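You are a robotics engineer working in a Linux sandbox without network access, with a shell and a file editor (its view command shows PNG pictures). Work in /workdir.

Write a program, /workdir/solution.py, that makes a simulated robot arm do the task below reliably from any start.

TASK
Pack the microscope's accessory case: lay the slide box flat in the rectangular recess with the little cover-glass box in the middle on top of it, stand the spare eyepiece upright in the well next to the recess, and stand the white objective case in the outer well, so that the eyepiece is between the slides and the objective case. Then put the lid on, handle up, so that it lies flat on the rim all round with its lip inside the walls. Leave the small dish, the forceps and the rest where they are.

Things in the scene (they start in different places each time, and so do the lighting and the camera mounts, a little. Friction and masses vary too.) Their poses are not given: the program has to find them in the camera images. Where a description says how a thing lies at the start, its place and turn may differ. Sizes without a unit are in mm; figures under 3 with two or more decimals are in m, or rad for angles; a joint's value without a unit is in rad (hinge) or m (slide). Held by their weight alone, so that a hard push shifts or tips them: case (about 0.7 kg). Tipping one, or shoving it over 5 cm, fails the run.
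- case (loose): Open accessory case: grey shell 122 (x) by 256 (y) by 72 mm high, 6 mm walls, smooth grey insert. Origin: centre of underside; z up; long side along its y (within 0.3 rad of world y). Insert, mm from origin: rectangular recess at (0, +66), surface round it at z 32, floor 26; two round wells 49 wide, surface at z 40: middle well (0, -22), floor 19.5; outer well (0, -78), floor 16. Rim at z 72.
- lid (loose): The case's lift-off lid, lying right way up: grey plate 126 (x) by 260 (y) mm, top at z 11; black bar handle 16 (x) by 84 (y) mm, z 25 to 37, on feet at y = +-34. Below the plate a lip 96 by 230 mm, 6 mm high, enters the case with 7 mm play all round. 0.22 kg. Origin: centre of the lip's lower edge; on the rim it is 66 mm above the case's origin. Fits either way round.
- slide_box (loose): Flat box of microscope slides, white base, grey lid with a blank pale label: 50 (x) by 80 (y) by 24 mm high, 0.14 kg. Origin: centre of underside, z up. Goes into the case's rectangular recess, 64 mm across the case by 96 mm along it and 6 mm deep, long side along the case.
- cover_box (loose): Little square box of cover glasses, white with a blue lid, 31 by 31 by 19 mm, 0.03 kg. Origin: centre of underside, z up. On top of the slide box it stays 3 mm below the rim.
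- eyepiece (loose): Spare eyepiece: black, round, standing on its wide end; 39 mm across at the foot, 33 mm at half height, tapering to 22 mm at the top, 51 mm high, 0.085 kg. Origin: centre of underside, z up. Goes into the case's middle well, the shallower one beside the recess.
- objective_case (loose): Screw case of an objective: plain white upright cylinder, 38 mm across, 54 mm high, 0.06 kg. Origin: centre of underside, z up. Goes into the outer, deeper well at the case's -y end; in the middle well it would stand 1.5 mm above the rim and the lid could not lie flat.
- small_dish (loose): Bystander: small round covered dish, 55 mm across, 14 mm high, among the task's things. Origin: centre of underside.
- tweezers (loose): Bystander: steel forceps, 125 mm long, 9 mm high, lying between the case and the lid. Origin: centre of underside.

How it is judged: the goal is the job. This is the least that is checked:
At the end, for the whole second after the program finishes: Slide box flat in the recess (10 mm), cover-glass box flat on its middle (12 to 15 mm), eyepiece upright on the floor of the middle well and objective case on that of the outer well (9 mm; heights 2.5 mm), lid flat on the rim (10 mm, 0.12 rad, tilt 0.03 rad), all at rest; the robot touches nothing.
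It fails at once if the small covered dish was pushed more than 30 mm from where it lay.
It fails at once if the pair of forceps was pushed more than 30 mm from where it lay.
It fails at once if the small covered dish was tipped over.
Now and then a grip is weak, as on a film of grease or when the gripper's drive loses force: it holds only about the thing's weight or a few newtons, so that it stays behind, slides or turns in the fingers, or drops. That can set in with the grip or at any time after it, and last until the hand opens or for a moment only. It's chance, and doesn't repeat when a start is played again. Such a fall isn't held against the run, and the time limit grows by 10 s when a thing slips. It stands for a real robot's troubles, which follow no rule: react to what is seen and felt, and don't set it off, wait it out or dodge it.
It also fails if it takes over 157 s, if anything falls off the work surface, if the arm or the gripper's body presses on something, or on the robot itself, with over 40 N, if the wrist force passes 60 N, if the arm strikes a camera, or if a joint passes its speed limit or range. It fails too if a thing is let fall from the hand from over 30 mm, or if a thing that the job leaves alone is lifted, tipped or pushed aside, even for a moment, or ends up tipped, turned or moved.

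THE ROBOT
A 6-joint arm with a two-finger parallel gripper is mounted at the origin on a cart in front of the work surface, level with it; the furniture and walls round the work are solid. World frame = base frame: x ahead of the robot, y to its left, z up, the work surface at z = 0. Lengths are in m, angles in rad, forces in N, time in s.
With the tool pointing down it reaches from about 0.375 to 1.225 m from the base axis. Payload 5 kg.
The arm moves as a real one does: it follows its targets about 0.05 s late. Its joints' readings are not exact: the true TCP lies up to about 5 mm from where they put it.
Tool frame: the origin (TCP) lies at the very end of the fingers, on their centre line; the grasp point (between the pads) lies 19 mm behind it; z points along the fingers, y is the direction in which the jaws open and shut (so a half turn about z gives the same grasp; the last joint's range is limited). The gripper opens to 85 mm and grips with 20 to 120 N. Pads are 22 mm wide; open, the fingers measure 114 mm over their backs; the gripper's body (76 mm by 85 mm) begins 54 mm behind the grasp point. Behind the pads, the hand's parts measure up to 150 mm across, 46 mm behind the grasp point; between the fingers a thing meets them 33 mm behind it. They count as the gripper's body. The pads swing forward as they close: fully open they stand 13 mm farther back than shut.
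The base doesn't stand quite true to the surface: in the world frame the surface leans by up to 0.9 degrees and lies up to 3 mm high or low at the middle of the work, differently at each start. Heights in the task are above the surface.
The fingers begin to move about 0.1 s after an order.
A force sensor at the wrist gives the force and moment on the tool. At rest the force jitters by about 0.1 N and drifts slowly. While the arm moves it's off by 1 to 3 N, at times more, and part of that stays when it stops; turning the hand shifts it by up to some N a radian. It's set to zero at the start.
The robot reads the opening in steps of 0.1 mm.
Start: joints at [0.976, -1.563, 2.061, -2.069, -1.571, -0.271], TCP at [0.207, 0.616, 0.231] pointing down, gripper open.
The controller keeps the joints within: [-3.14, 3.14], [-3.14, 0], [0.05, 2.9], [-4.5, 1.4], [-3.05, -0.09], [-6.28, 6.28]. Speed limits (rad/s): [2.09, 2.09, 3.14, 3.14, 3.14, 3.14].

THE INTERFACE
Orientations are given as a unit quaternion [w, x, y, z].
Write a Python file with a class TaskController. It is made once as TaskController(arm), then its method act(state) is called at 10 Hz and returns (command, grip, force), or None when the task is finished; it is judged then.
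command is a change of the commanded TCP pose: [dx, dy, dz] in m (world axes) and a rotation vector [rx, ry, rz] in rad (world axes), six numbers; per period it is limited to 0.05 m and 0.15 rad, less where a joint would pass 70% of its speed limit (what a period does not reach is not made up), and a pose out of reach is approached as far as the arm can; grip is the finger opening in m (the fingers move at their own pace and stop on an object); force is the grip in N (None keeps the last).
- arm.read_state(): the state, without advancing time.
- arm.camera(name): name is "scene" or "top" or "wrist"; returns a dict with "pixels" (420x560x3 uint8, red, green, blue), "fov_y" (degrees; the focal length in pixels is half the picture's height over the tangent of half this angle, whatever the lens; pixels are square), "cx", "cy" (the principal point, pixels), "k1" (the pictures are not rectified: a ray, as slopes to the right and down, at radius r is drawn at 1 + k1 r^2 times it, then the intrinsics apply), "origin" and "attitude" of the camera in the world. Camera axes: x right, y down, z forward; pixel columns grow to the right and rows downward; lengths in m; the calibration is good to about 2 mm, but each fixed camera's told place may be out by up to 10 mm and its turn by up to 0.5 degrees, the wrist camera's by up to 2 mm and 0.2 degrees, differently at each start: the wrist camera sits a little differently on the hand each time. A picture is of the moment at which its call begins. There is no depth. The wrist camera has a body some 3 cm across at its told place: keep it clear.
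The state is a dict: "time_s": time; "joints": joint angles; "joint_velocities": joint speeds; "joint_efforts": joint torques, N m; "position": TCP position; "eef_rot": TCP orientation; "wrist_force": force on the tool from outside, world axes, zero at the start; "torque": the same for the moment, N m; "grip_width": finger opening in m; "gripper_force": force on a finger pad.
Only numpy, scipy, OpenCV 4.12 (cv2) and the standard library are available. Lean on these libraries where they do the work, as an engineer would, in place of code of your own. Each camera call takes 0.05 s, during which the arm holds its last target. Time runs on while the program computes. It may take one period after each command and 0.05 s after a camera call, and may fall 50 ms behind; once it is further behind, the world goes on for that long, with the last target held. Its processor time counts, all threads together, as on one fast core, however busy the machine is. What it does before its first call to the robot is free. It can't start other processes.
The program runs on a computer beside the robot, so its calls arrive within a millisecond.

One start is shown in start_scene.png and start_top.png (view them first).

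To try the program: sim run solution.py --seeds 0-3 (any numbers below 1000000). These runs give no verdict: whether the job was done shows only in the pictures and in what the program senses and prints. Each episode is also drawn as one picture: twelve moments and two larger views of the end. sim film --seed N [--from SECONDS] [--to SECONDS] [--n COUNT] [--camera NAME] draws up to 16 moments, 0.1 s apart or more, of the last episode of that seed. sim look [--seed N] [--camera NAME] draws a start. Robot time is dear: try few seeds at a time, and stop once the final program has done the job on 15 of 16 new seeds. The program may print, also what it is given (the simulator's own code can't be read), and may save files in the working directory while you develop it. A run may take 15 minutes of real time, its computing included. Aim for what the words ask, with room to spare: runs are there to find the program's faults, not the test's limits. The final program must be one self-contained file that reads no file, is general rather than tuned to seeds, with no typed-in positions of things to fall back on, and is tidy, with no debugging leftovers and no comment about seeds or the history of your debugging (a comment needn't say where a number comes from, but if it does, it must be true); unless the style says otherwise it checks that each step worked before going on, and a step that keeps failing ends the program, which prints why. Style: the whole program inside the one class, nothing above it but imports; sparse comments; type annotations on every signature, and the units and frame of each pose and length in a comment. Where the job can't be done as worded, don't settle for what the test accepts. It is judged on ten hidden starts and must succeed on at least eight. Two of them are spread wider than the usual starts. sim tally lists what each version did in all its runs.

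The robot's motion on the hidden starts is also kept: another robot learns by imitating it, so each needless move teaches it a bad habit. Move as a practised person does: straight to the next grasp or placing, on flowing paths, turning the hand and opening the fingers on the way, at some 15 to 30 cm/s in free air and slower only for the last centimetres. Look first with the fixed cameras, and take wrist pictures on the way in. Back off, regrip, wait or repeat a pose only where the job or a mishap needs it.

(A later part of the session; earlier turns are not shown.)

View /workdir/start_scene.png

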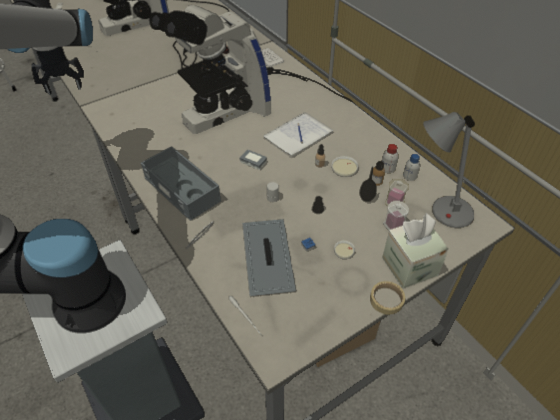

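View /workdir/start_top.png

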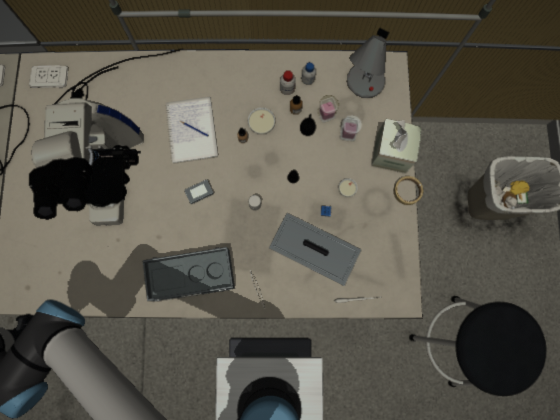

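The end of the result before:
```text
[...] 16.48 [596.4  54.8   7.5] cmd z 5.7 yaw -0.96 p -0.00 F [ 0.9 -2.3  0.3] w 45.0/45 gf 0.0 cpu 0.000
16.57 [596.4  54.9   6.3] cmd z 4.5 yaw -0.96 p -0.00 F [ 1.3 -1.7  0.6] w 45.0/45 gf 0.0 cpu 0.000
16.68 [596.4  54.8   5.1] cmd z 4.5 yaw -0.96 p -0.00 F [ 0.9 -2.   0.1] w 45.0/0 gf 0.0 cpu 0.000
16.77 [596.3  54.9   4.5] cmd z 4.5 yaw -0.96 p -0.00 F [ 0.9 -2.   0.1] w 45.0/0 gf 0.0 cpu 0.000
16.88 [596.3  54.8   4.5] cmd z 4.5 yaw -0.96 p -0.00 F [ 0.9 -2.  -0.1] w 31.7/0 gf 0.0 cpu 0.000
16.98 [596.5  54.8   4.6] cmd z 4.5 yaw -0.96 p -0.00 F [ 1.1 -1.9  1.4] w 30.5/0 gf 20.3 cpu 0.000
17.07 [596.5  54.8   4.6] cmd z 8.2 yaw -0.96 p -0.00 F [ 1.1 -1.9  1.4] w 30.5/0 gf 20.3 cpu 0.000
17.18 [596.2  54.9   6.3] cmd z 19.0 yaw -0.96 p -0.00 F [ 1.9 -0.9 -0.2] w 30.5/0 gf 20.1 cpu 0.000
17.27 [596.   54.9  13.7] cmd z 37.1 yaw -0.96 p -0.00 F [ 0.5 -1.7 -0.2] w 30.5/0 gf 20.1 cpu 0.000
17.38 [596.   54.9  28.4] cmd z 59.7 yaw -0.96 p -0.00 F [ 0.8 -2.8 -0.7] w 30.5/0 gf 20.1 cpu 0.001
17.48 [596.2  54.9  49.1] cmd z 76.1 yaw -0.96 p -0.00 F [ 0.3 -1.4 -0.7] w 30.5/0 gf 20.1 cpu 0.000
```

```bash
cd /workdir && cat u.py; cat > sv.py <<'E'
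import pickle,sys,numpy as np,cv2,importlib,solution
def run(seed,draw=True):
    try:
        d=pickle.load(open(f'data/run{seed}.pkl','rb')); shots={'top':d['shots'][0][1],'wrist':d['shots'][1][1]}; st=d['shots'][0][2]
    except FileNotFoundError:
        return None
    class A:
        def camera(s,n): return shots[n]
        def read_state(s): return st
    c=solution.TaskController(A()); c.state=st; c.target=c.tool_pose(st); c.stance=np.r_[c.target[:3,3],c.heading(c.target),0]
    c.survey(); return c,shots
if __name__=='__main__':
    c,shots=run(int(sys.argv[1]))
    v=c.view(shots['top']); im=cv2.resize(shots['top']['pixels'][...,::-1].copy(),None,fx=2.5,fy=2.5,interpolation=cv2.INTER_CUBIC)
    for n,p in c.poses.items():
        print(n,p[:3,3].round(3)); h=cv2.convexHull((c.project(v,c.apply(p,c.bulk[n]))*2.5+.75).astype(np.int32)); cv2.polylines(im,[h],True,(0,0,255),1)
    for q in c.project(v,c.clutter-(0,0,.012))*2.5: cv2.circle(im,(int(q[0]),int(q[1])),1,(0,255,0),-1)
    cv2.imwrite('o.png',im)
E
python3 sv.py 106; ls data | head -100
```

View /workdir/o.png

```text
import pickle,cv2,numpy as np
from scipy.spatial.transform import Rotation as Ro
np.set_printoptions(precision=4,suppress=True,linewidth=150)
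def R(q): return Ro.from_quat(q,scalar_first=True).as_matrix()
def proj(c,P):
    p=(P-c['origin'])@R(c['attitude']); s=p[...,:2]/p[...,2:]
    f=210/np.tan(np.radians(c['fov_y'])/2)
    return s*(1+c['k1']*(s**2).sum(-1,keepdims=True))*f+[c['cx'],c['cy']]
def ortho(c,z=0,x=(0.25,1.0),y=(-0.55,0.65),res=0.001):
    X,Y=np.meshgrid(np.arange(x[1],x[0],-res),np.arange(y[1],y[0],-res),indexing='ij')
    uv=proj(c,np.dstack([X,Y,X*0+z])).astype(np.float32)
    return cv2.remap(c['pixels'],uv[...,0],uv[...,1],cv2.INTER_CUBIC)
def load(i): return pickle.load(open(f'data/s{i}.pkl','rb'))
lid [0.439 0.248 0.   ]
case [ 0.431 -0.269 -0.   ]
cover box [ 0.591  0.05  -0.   ]
eyepiece [ 0.561 -0.192  0.   ]
slide box [ 0.635  0.139 -0.   ]
objective case [ 0.78  -0.366  0.   ]
e291231.pkl
e311532.pkl
e312895.pkl
run0.pkl
run1.pkl
run10.pkl
run100.pkl
run101.pkl
run102.pkl
run103.pkl
run104.pkl
run105.pkl
run106.pkl
run107.pkl
run12.pkl
run15.pkl
run19.pkl
run2.pkl
run21.pkl
run3.pkl
run33.pkl
run36.pkl
run4.pkl
run5.pkl
run6.pkl
run7.pkl
run8.pkl
run9.pkl
s0.pkl
s1.pkl
s10.pkl
s11.pkl
s12.pkl
s13.pkl
s14.pkl
s15.pkl
s16.pkl
s17.pkl
s18.pkl
s19.pkl
s2.pkl
s20.pkl
s21.pkl
s22.pkl
s23.pkl
s24.pkl
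s25.pkl
s26.pkl
s27.pkl
s28.pkl
s29.pkl
s3.pkl
s30.pkl
s31.pkl
s32.pkl
s33.pkl
s34.pkl
s35.pkl
s36.pkl
s37.pkl
s38.pkl
s39.pkl
s4.pkl
s5.pkl
s6.pkl
s7.pkl
s8.pkl
s9.pkl
```

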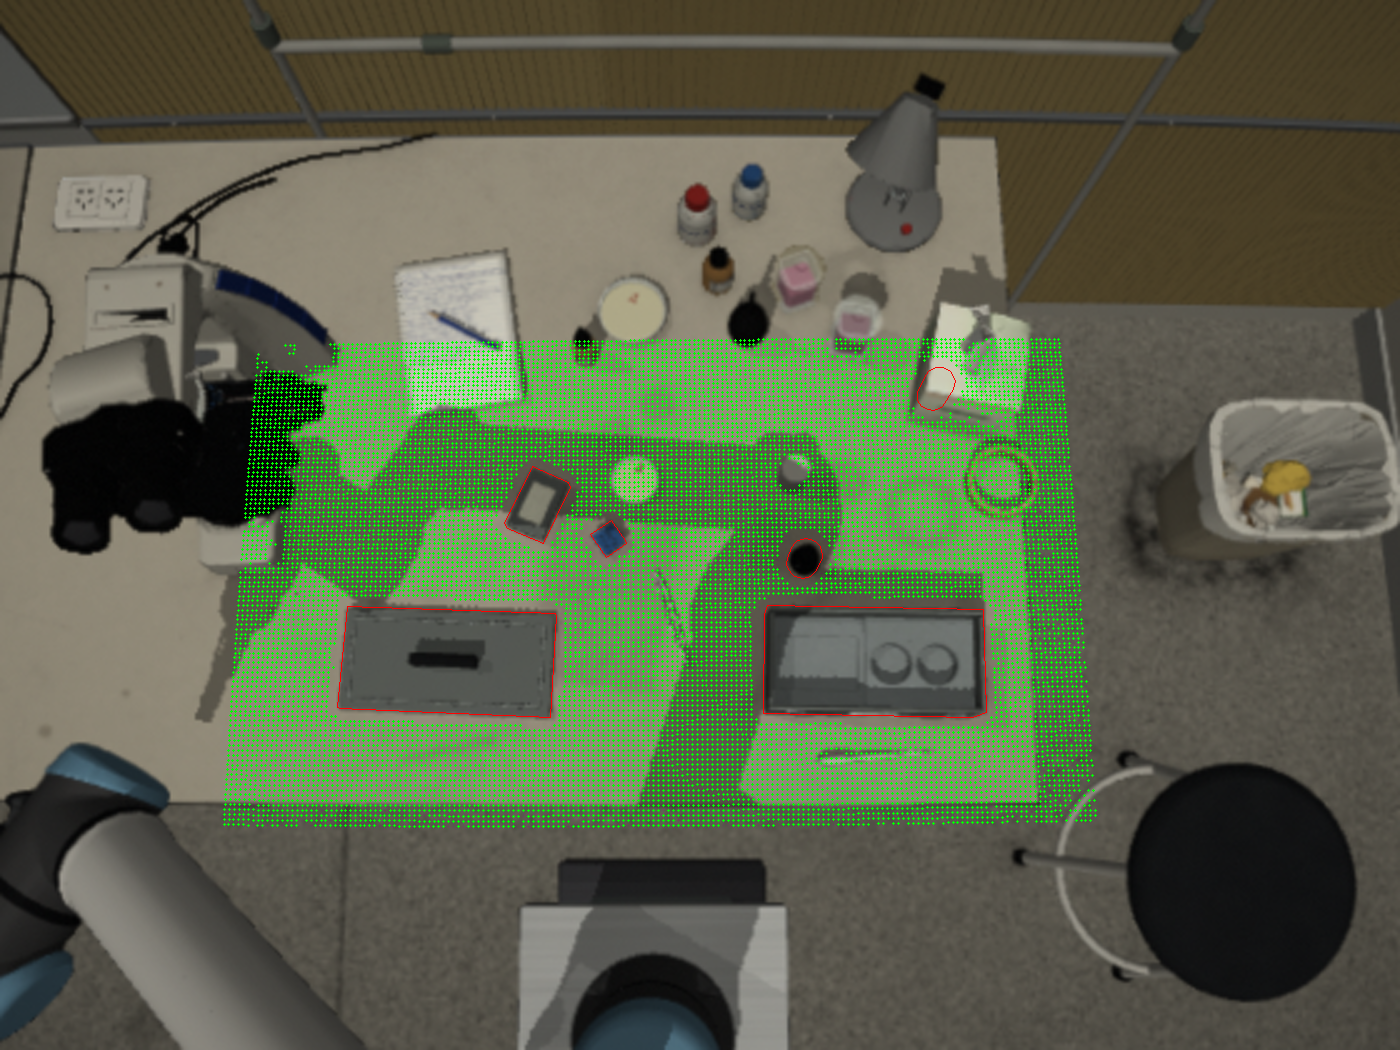

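```bash
cd /workdir && ls *.py; cat > sv.py <<'E'
import pickle,sys,numpy as np,cv2,glob,solution
def starts():
    for f in sorted(glob.glob('data/s*.pkl'),key=lambda f:int(f[6:-4])):
        yield int(f[6:-4]),pickle.load(open(f,'rb'))
E
python3 -c "
import pickle
d=pickle.load(open('data/s0.pkl','rb'));print(type(d),d.keys() if hasattr(d,'keys') else len(d))
for k in d: print(k, {a:(b.shape if hasattr(b,'shape') and b.ndim>1 else b) for a,b in d[k].items()})
"; sim tally | tail -30; cat grab.py cap.py 2>/dev/null
```

```text
cap.py
coarse.py
d1.py
d2.py
dev.py
drop.py
ed.py
ex.py
fin.py
hook.py
rep.py
solution.py
st.py
sv.py
t1.py
t2.py
t3.py
t4.py
u.py
v.py
v1.py
vis.py
<class 'dict'> dict_keys(['state', 'top', 'scene', 'wrist', 'top2'])
state {'time_s': 0.0, 'joints': array([ 0.9759968 , -1.56330152,  2.06120607, -2.06879886, -1.57079901,
       -0.2710083 ]), 'joint_velocities': array([ 0.00026938, -0.00039385, -0.00177404, -0.00024947, -0.00185189,
       -0.00019473]), 'joint_efforts': array([ 8.61559141e-03, -4.20957648e+01, -4.13056598e+01, -4.10265916e+00,
       -3.35390932e-03,  2.15452725e-03]), 'position': array([0.20682302, 0.61623471, 0.23134319]), 'eef_rot': array([-1.56552127e-05,  8.11838362e-01,  5.83882241e-01,  4.64382937e-05]), 'wrist_force': array([0., 0., 0.]), 'torque': array([-4.33364284e-05, -6.09757392e-04,  3.68848588e-04]), 'gripper_force': 0.0, 'grip_width': 0.08544}
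top {'pixels': (420, 560, 3), 'fov_y': 47.393380045328946, 'cx': 273.3124499686634, 'cy': 216.67656365338658, 'k1': -0.08324072941068897, 'origin': array([ 0.31153224, -0.01233245,  1.479371  ]), 'attitude': array([ 0.06846384, -0.70369111,  0.70430059, -0.06397032])}
scene {'pixels': (420, 560, 3), 'fov_y': 46.20618800863696, 'cx': 278.76178673774444, 'cy': 210.22851116166336, 'k1': -0.036465582810017584, 'origin': array([ 0.0184746 , -0.90511637,  1.11897085]), 'attitude': array([-0.35963893,  0.88761603, -0.27241314,  0.09267531])}
wrist {'pixels': (420, 560, 3), 'fov_y': 59.71930382041748, 'cx': 278.41741081140106, 'cy': 206.0098131230628, 'k1': -0.04812531251394427, 'origin': array([0.2480449 , 0.68567915, 0.37291711]), 'attitude': array([ 0.15329957,  0.97490545, -0.15949921, -0.02487193])}
top2 {'pixels': (420, 560, 3), 'fov_y': 47.393380045328946, 'cx': 273.3124499686634, 'cy': 216.67656365338658, 'k1': -0.08324072941068897, 'origin': array([ 0.31153224, -0.01233245,  1.479371  ]), 'attitude': array([ 0.06846384, -0.70369111,  0.70430059, -0.06397032])}
versions 1-3: 45 runs
version 4, dev.py: 1 runs, on seeds 0; peak wrist force 46 N, highest fall 0 mm, largest shift of a thing to be left alone 14 mm
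version 5, dev.py: 3 runs, on seeds 1-3; peak wrist force 24 N, highest fall 0 mm, largest shift of a thing to be left alone 0 mm
version 6, dev.py: 6 runs, on seeds 4-9; peak wrist force 17 N, highest fall 0 mm, largest shift of a thing to be left alone 0 mm
version 7, dev.py: 3 runs, on seeds 15,33,36; peak wrist force 26 N, highest fall 0 mm, largest shift of a thing to be left alone 0 mm
version 8, dev.py: 1 runs, on seeds 6; peak wrist force 7 N, highest fall 36 mm, largest shift of a thing to be left alone 0 mm
version 9, dev.py: 1 runs, on seeds 6; peak wrist force 7 N, highest fall 0 mm, largest shift of a thing to be left alone 0 mm
version 10, dev.py: 1 runs, on seeds 6; peak wrist force 18 N, highest fall 44 mm, largest shift of a thing to be left alone 0 mm
version 11, dev.py: 1 runs, on seeds 6; peak wrist force 16 N, highest fall 144 mm, largest shift of a thing to be left alone 7 mm
version 12, dev.py: 3 runs, on seeds 10,12,19; peak wrist force 62 N, highest fall 82 mm, largest shift of a thing to be left alone 34 mm
version 13, dev.py: 4 runs, on seeds 10,12,19,21; peak wrist force 60 N, highest fall 91 mm, largest shift of a thing to be left alone 0 mm
version 14, dev.py: 3 runs, on seeds 10,19,21; peak wrist force 24 N, highest fall 90 mm, largest shift of a thing to be left alone 155 mm
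version 15, dev.py: 8 runs, on seeds 100-107; peak wrist force 77 N, highest fall 4 mm, largest shift of a thing to be left alone 0 mm
The program as it stands hasn't run.
import numpy as np, pickle, os, time
class TaskController:
    def __init__(s, arm):
        s.arm=arm
    def act(s, st):
        d={'state':st}
        for c in ['top','scene','wrist']:
            d[c]=s.arm.camera(c)
        d['top2']=s.arm.camera('top')
        n='%06d'%(abs(d['top']['origin'][0])*1e6%1e6)
        pickle.dump(d,open(f'/workdir/data/u{n}.pkl','wb'))
        print('ID',n)
        return None
```

```bash
cd /workdir && sim run cap.py --seeds 40-107 > log; awk '/^seed [0-9]+:/{s=$2+0} /ID /{print "mv data/u"$2".pkl data/s"s".pkl"}' log | uniq | sh; ls data/s*.pkl | wc -l
cat > sv.py <<'E'
import pickle,sys,numpy as np,cv2,glob,solution,time
def starts():
    for f in sorted(glob.glob('data/s*.pkl'),key=lambda f:int(f[6:-4])):
        yield int(f[6:-4]),pickle.load(open(f,'rb'))
def make(d,survey=True):
    st=d['state']
    class A:
        def camera(s,n): return d[n]
        def read_state(s): return st
    c=solution.TaskController(A()); c.state=st; c.target=c.tool_pose(st); c.stance=np.r_[c.target[:3,3],c.heading(c.target),0]
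    c.err=''
    if survey:
        t=time.process_time()
        try: c.survey()
        except c.Mishap as e: c.err=str(e)
        c.dt=time.process_time()-t
    return c
if __name__=='__main__':
    tiles=[];res={}
    for s,d in starts():
        c=make(d); res[s]={n:p[:3,3] for n,p in c.poses.items()}
        v=c.view(d['top']); im=d['top']['pixels'][...,::-1].copy()
        for q in c.project(v,c.clutter-(0,0,.012)): im[int(q[1]),int(q[0])]=(0,255,0)
        for (n,p),col in zip(c.poses.items(),[(0,0,255)]*5+[(255,0,255)]):
            h=cv2.convexHull((c.project(v,c.apply(p,c.bulk[n]*1.1))).astype(np.int32)); cv2.polylines(im,[h],True,col,1)
        im=im[120:330,110:430].copy(); cv2.putText(im,str(s),(2,14),0,.5,(0,255,255),1); tiles.append(im)
        if c.err or len(c.clutter)>6000: print(s,c.err,len(c.clutter))
    print('dt',c.dt)
    pickle.dump(res,open('res.pkl','wb'))
    for k in range(0,len(tiles),36):
        t=tiles[k:k+36]; t+=[t[0]*0]*(36-len(t)); cv2.imwrite(f'm{k//36}.png',np.vstack([np.hstack(t[i:i+6]) for i in range(0,36,6)]))
E
python3 sv.py
```

```text
108
25  6462
71 the top camera does not show the eyepiece 0
106  15080
dt 0.3709377300000014
```

View /workdir/m1.png

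View /workdir/m2.png

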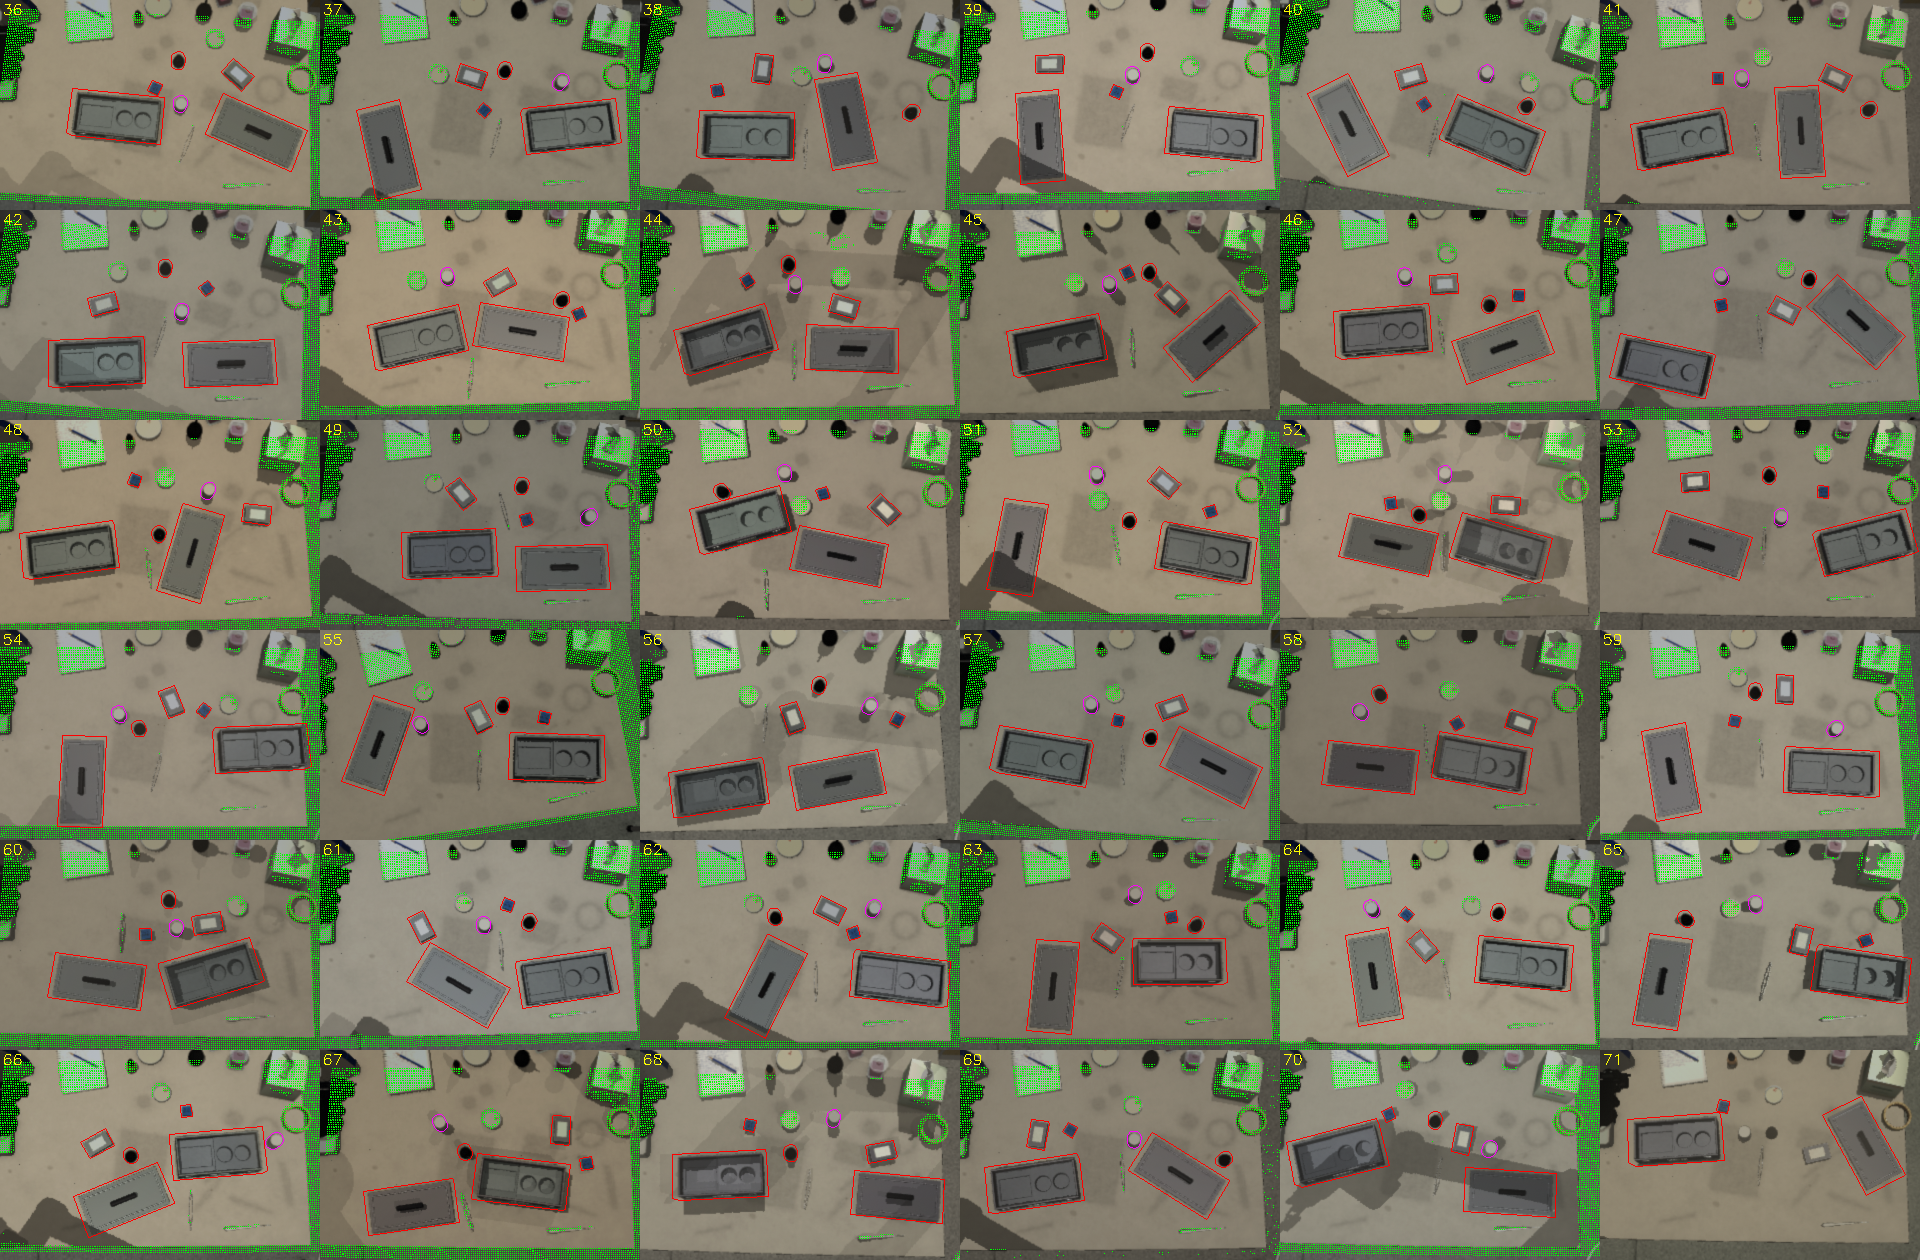

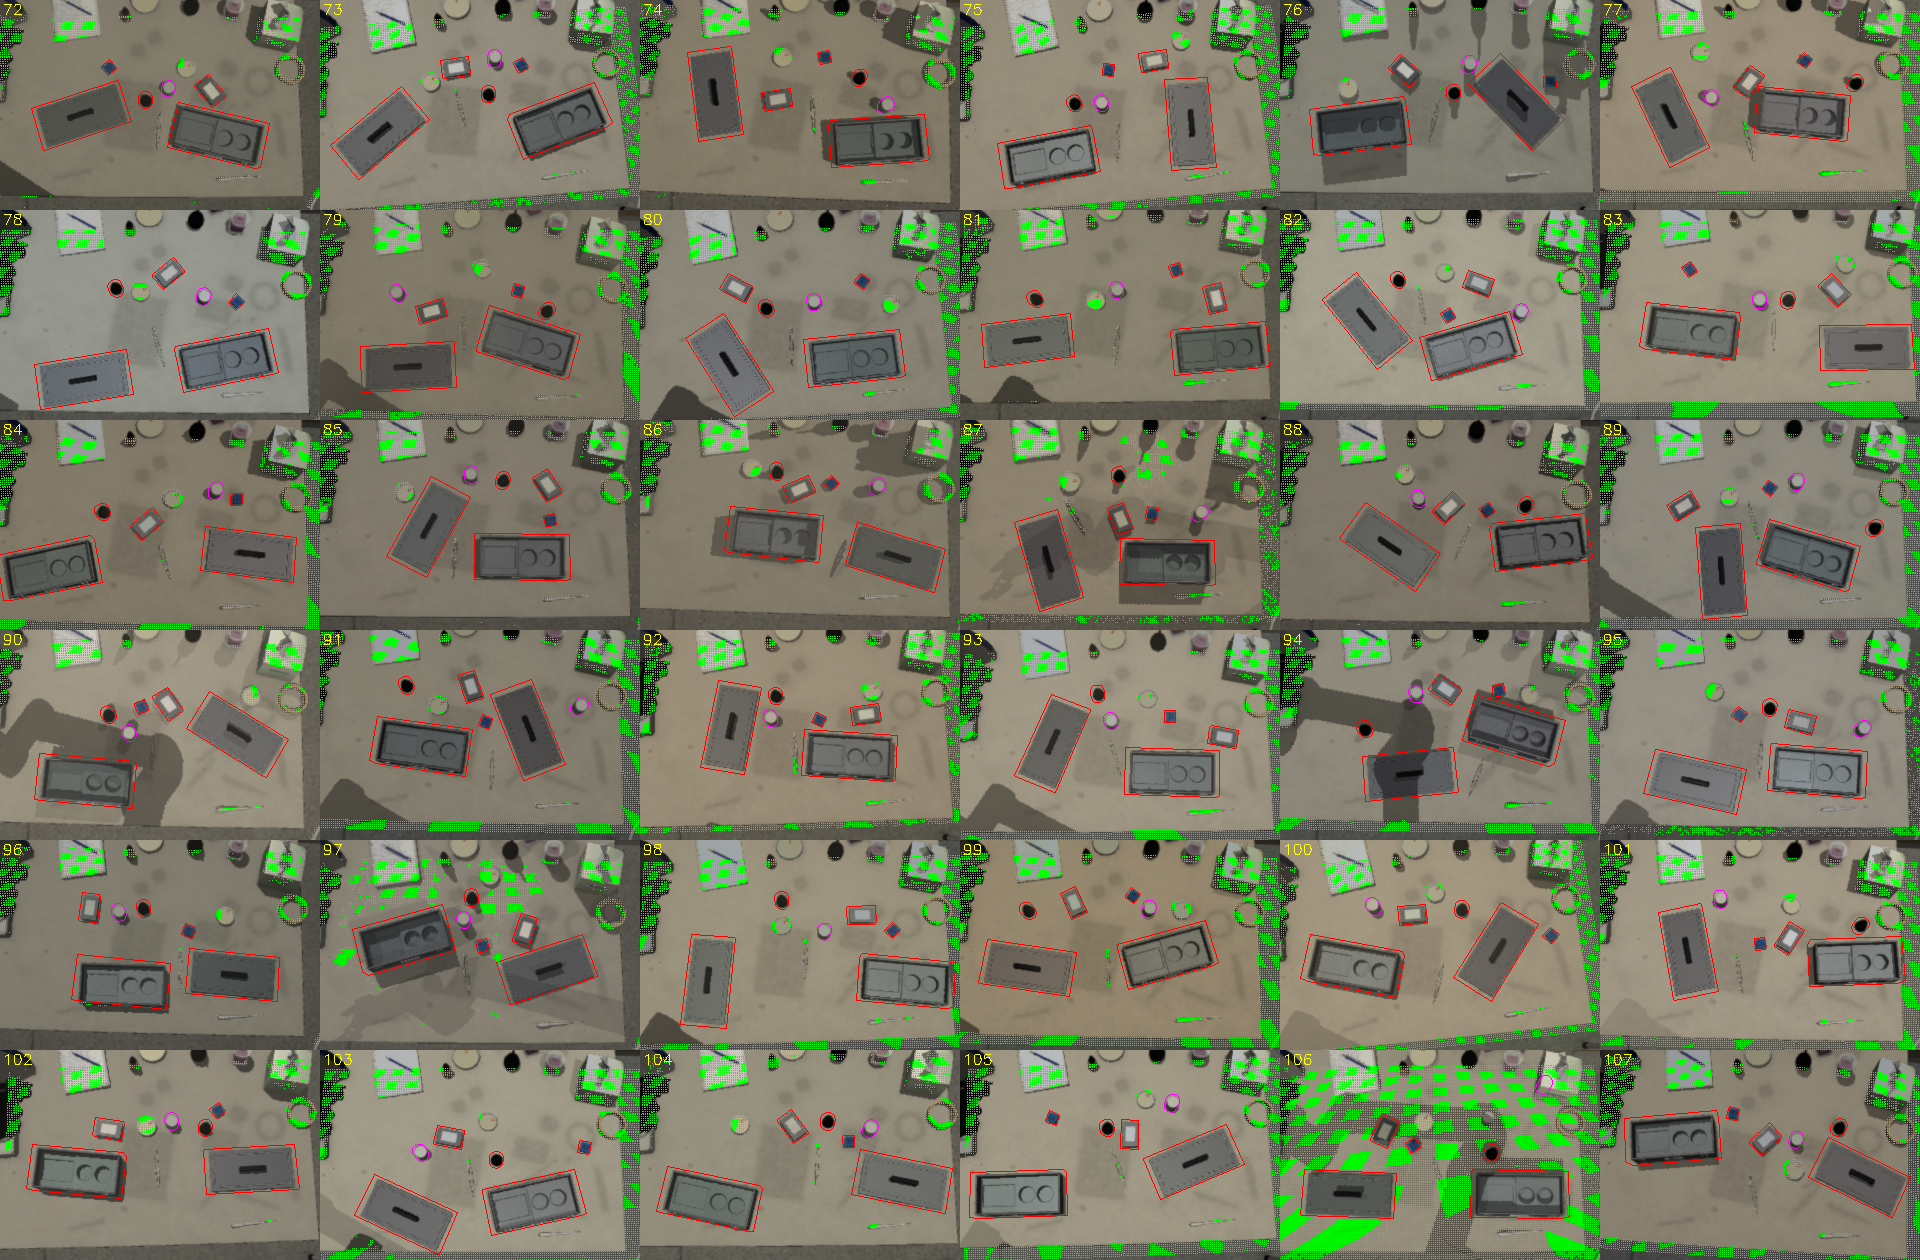

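```bash
cd /workdir && cat > t5.py <<'E'
from sv import *
rows=[]
for s in (106,71,97,94,90):
    d=pickle.load(open(f'data/s{s}.pkl','rb'));c=make(d,False);v=c.view(d['top'])
    col=cv2.remap(v.pixels,c.project(v,c.bench+(0,0,.02)).astype(np.float32),None,1)
    L=np.log(col.astype(np.float32)+8);L-=np.median(L[c.work_area],axis=0)
    light,tint,gm=L.mean(2),L[...,2]-L[...,0],L[...,1]-(L[...,0]+L[...,2])/2
    f=lambda a,k:np.dstack([np.clip(128+a*k,0,255).astype(np.uint8)]*3)
    sc=d['scene']['pixels'][90:297,100:454]
    ims=[col[...,::-1],f(light,128),f(tint,800),f(gm,1500)]
    rows.append(np.hstack([i.transpose(1,0,2)[::-1,::-1] for i in ims]+[sc[...,::-1]]))
cv2.imwrite('o.png',np.vstack(rows))
E
python3 t5.py
```

View /workdir/o.png

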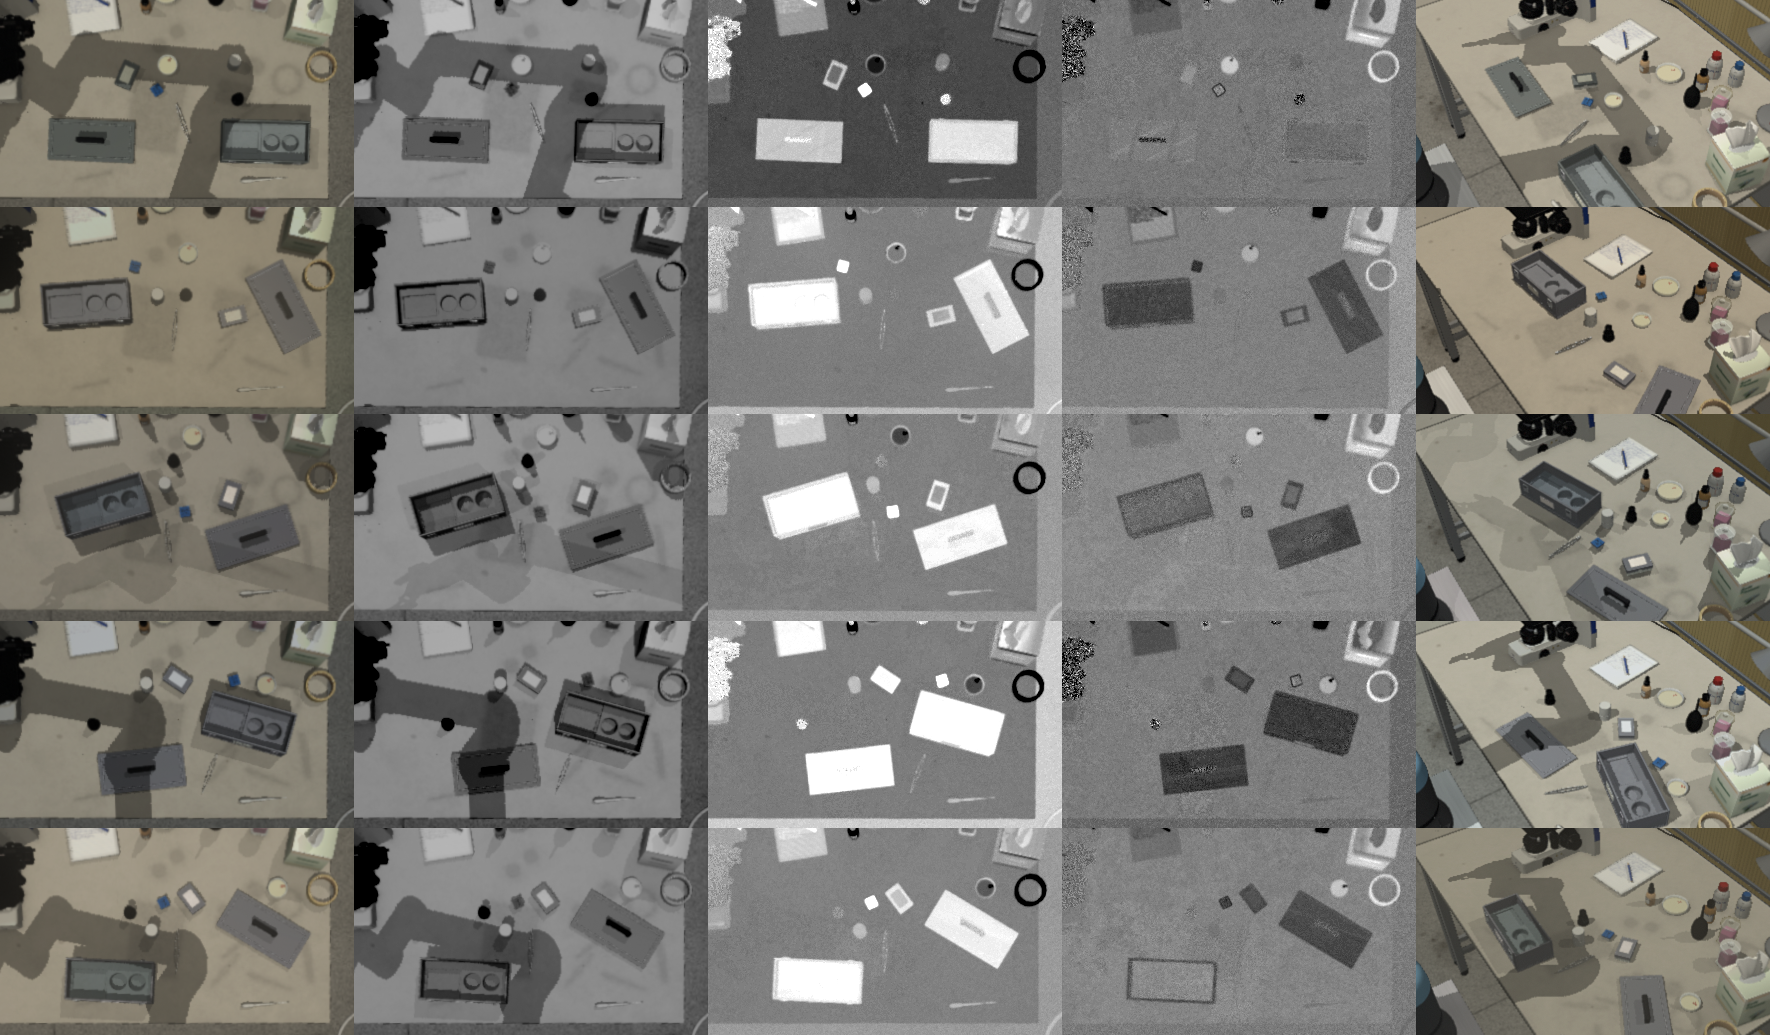

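```bash
cd /workdir && cp res.pkl res0.pkl && cp solution.py v2.py && python3 - <<'E'
from ed import *
import ed
fn('cues','''
    def cues(self, view: SimpleNamespace, grid: np.ndarray, seen: np.ndarray) -> dict[str, np.ndarray]:
        """Colour cues at a grid of world points, relative to the beige bench, so that shadows hardly count."""
        def ramp(values: np.ndarray, low: float, high: float) -> np.ndarray:
            return np.clip((values - low) / (high - low), 0, 1)

        colour = cv2.remap(view.pixels, self.project(view, grid).astype(np.float32), None, cv2.INTER_LINEAR)
        colour = cv2.transform(np.log(colour.astype(np.float32) + 8), self.OPPONENTS)
        light, tint, green = cv2.split(colour - np.median(colour[seen][::7], axis=0))
        green = cv2.blur(green, (3, 3))
        blue = ramp(tint, 0.35, 0.6) * ramp(light + tint / 2, -1, -0.6)
        dark = ramp(-light, 0.7, 1.1) * (1 - blue)
        return {"blue": blue, "grey": np.maximum(ramp(tint, 0.02, 0.07), dark),
                "light": np.clip(light, -2.2, 0.5), "tint": tint * (1 - 0.7 * dark),
                "white": ramp(tint, 0.02, 0.05) * ramp(-tint, -0.25, -0.15) * ramp(-green, -0.03, -0.015) * (1 - dark),
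                "odd": np.max([ramp(abs(tint), 0.03, 0.09), ramp(green, 0.015, 0.03), dark], axis=0)}
''')
rep('''    TRIES = 8
''','''    OPPONENTS = np.float32([[1 / 3, 1 / 3, 1 / 3], [-1, 0, 1], [-0.5, 1, -0.5]])  # RGB to light, blue tint, green tint
    TRIES = 8
''')
rep('''        mix = np.array([[1 / 3, 1 / 3, 1 / 3], [-1, 0, 1]], np.float32)
''','')
rep('/ level, mix)','/ level, self.OPPONENTS[:2])')
rep('''    @staticmethod
    def view(shot''','''    def view(self, shot''')
rep('''"eyepiece": (0.025, [0], 0.5, [("dark", (36,), (66,), 1)]),''','''"eyepiece": (0.025, [0], 0.5, [("light", (30,), (66,), -1)]),''')
rep('''        top = self.view(self.arm.camera("top"))
        self.align''','''        top, scene = (self.view(self.arm.camera(name)) for name in ("top", "scene"))
        self.align''')
rep('''            scores = self.match(terms, self.cues(top, grid + (0, 0, height), free), turns) * (free & (taken[row, col] == 0))
''','''            scores = self.match(terms, self.cues(top, grid + (0, 0, height), free), turns)
            if name in self.ROUND:  # the scene camera sees their sides, give or take its calibration
                side = self.match(terms, self.cues(scene, grid + (0, 0, 0.03), free), turns)[0]
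                scores += 0.5 * cv2.dilate(side, np.ones((13, 13)))
            scores *= free & (taken[row, col] == 0)
            self.dbg[name]=scores
''')
rep("        self.steps = self.work()","        self.dbg={}\n        self.steps = self.work()")
save()
E
sed -i 's/v=Base.view(shot)/v=Base.view(s,shot)/' hook.py
cat > t6.py <<'E'
from sv import *
r0=pickle.load(open('res0.pkl','rb'));M={};P={}
for s,d in starts():
    c=make(d)
    if c.err: print(s,c.err)
    for n,p in c.poses.items():
        sc=c.dbg[n].max(0); far=np.linalg.norm(c.bench[...,:2]-p[:2,3],axis=-1)>(0.12 if n in('lid','case') else 0.05)
        M.setdefault(n,[]).append((sc.max(),sc[far].max(),s)); P.setdefault(n,[]).append(p[:2,3])
        if n not in r0[s] or np.linalg.norm(r0[s][n]-p[:3,3])>0.006: print(s,n,'changed',r0[s].get(n),p[:3,3])
for n,m in M.items():
    m=np.array(m);k=np.argsort(m[:,0]-m[:,1])[:4];print(n,'min',m[:,0].min().round(2),'max2nd',m[:,1].max().round(2),m[k].round(2).tolist(),np.min(P[n],0).round(2),np.max(P[n],0).round(2))
E
python3 t6.py
```

```text
2 objective case changed [ 0.588 -0.261  0.   ] [ 0.576 -0.255  0.   ]
8 objective case changed [ 0.666 -0.051  0.   ] [ 0.651 -0.051  0.   ]
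36 objective case changed [ 0.558 -0.06   0.   ] [ 0.543 -0.06   0.   ]
45 objective case changed [0.669 0.012 0.   ] [0.654 0.012 0.   ]
51 objective case changed [0.687 0.057 0.   ] [0.672 0.054 0.   ]
58 objective case changed [0.612 0.213 0.   ] [0.603 0.207 0.   ]
65 objective case changed [6.8100000e-01 4.4408921e-16 0.0000000e+00] [6.6900000e-01 4.4408921e-16 0.0000000e+00]
71 eyepiece changed None [ 0.594 -0.039  0.   ]
71 slide box changed None [ 5.31244994e-01 -1.77861328e-01  9.52582046e-10]
71 objective case changed None [0.591 0.045 0.   ]
72 objective case changed [ 0.609 -0.051  0.   ] [ 0.6   -0.048  0.   ]
93 objective case changed [0.615 0.024 0.   ] [0.609 0.021 0.   ]
94 objective case changed [0.663 0.081 0.   ] [0.651 0.078 0.   ]
97 objective case changed [0.645 0.024 0.   ] [0.633 0.021 0.   ]
99 objective case changed [ 0.666 -0.108  0.   ] [ 0.318 -0.204  0.   ]
106 objective case changed [ 0.78  -0.366  0.   ] [ 0.672 -0.183  0.   ]
lid min 1.2 max2nd 1.02 [[1.2, 0.68, 71.0], [1.54, 0.85, 26.0], [1.54, 0.83, 41.0], [1.44, 0.73, 58.0]] [ 0.37 -0.33] [0.58 0.3 ]
case min 0.59 max2nd 0.38 [[0.62, 0.34, 50.0], [0.62, 0.33, 107.0], [0.59, 0.3, 70.0], [0.63, 0.32, 71.0]] [ 0.39 -0.33] [0.59 0.33]
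cover box min 0.66 max2nd 0.0 [[0.66, 0.0, 71.0], [0.83, 0.0, 79.0], [0.84, 0.0, 69.0], [0.84, 0.0, 70.0]] [ 0.53 -0.39] [0.72 0.27]
eyepiece min 1.21 max2nd 0.9 [[1.38, 0.71, 71.0], [1.23, 0.48, 68.0], [1.54, 0.77, 35.0], [1.4, 0.61, 6.0]] [ 0.53 -0.37] [0.72 0.28]
slide box min 1.0 max2nd 0.84 [[1.09, 0.84, 24.0], [1.01, 0.74, 25.0], [1.17, 0.78, 75.0], [1.22, 0.82, 55.0]] [ 0.53 -0.36] [0.72 0.25]
objective case min 0.51 max2nd 0.66 [[0.51, 0.49, 99.0], [0.57, 0.5, 36.0], [0.58, 0.46, 8.0], [0.8, 0.62, 74.0]] [ 0.32 -0.37] [0.71 0.27]
```

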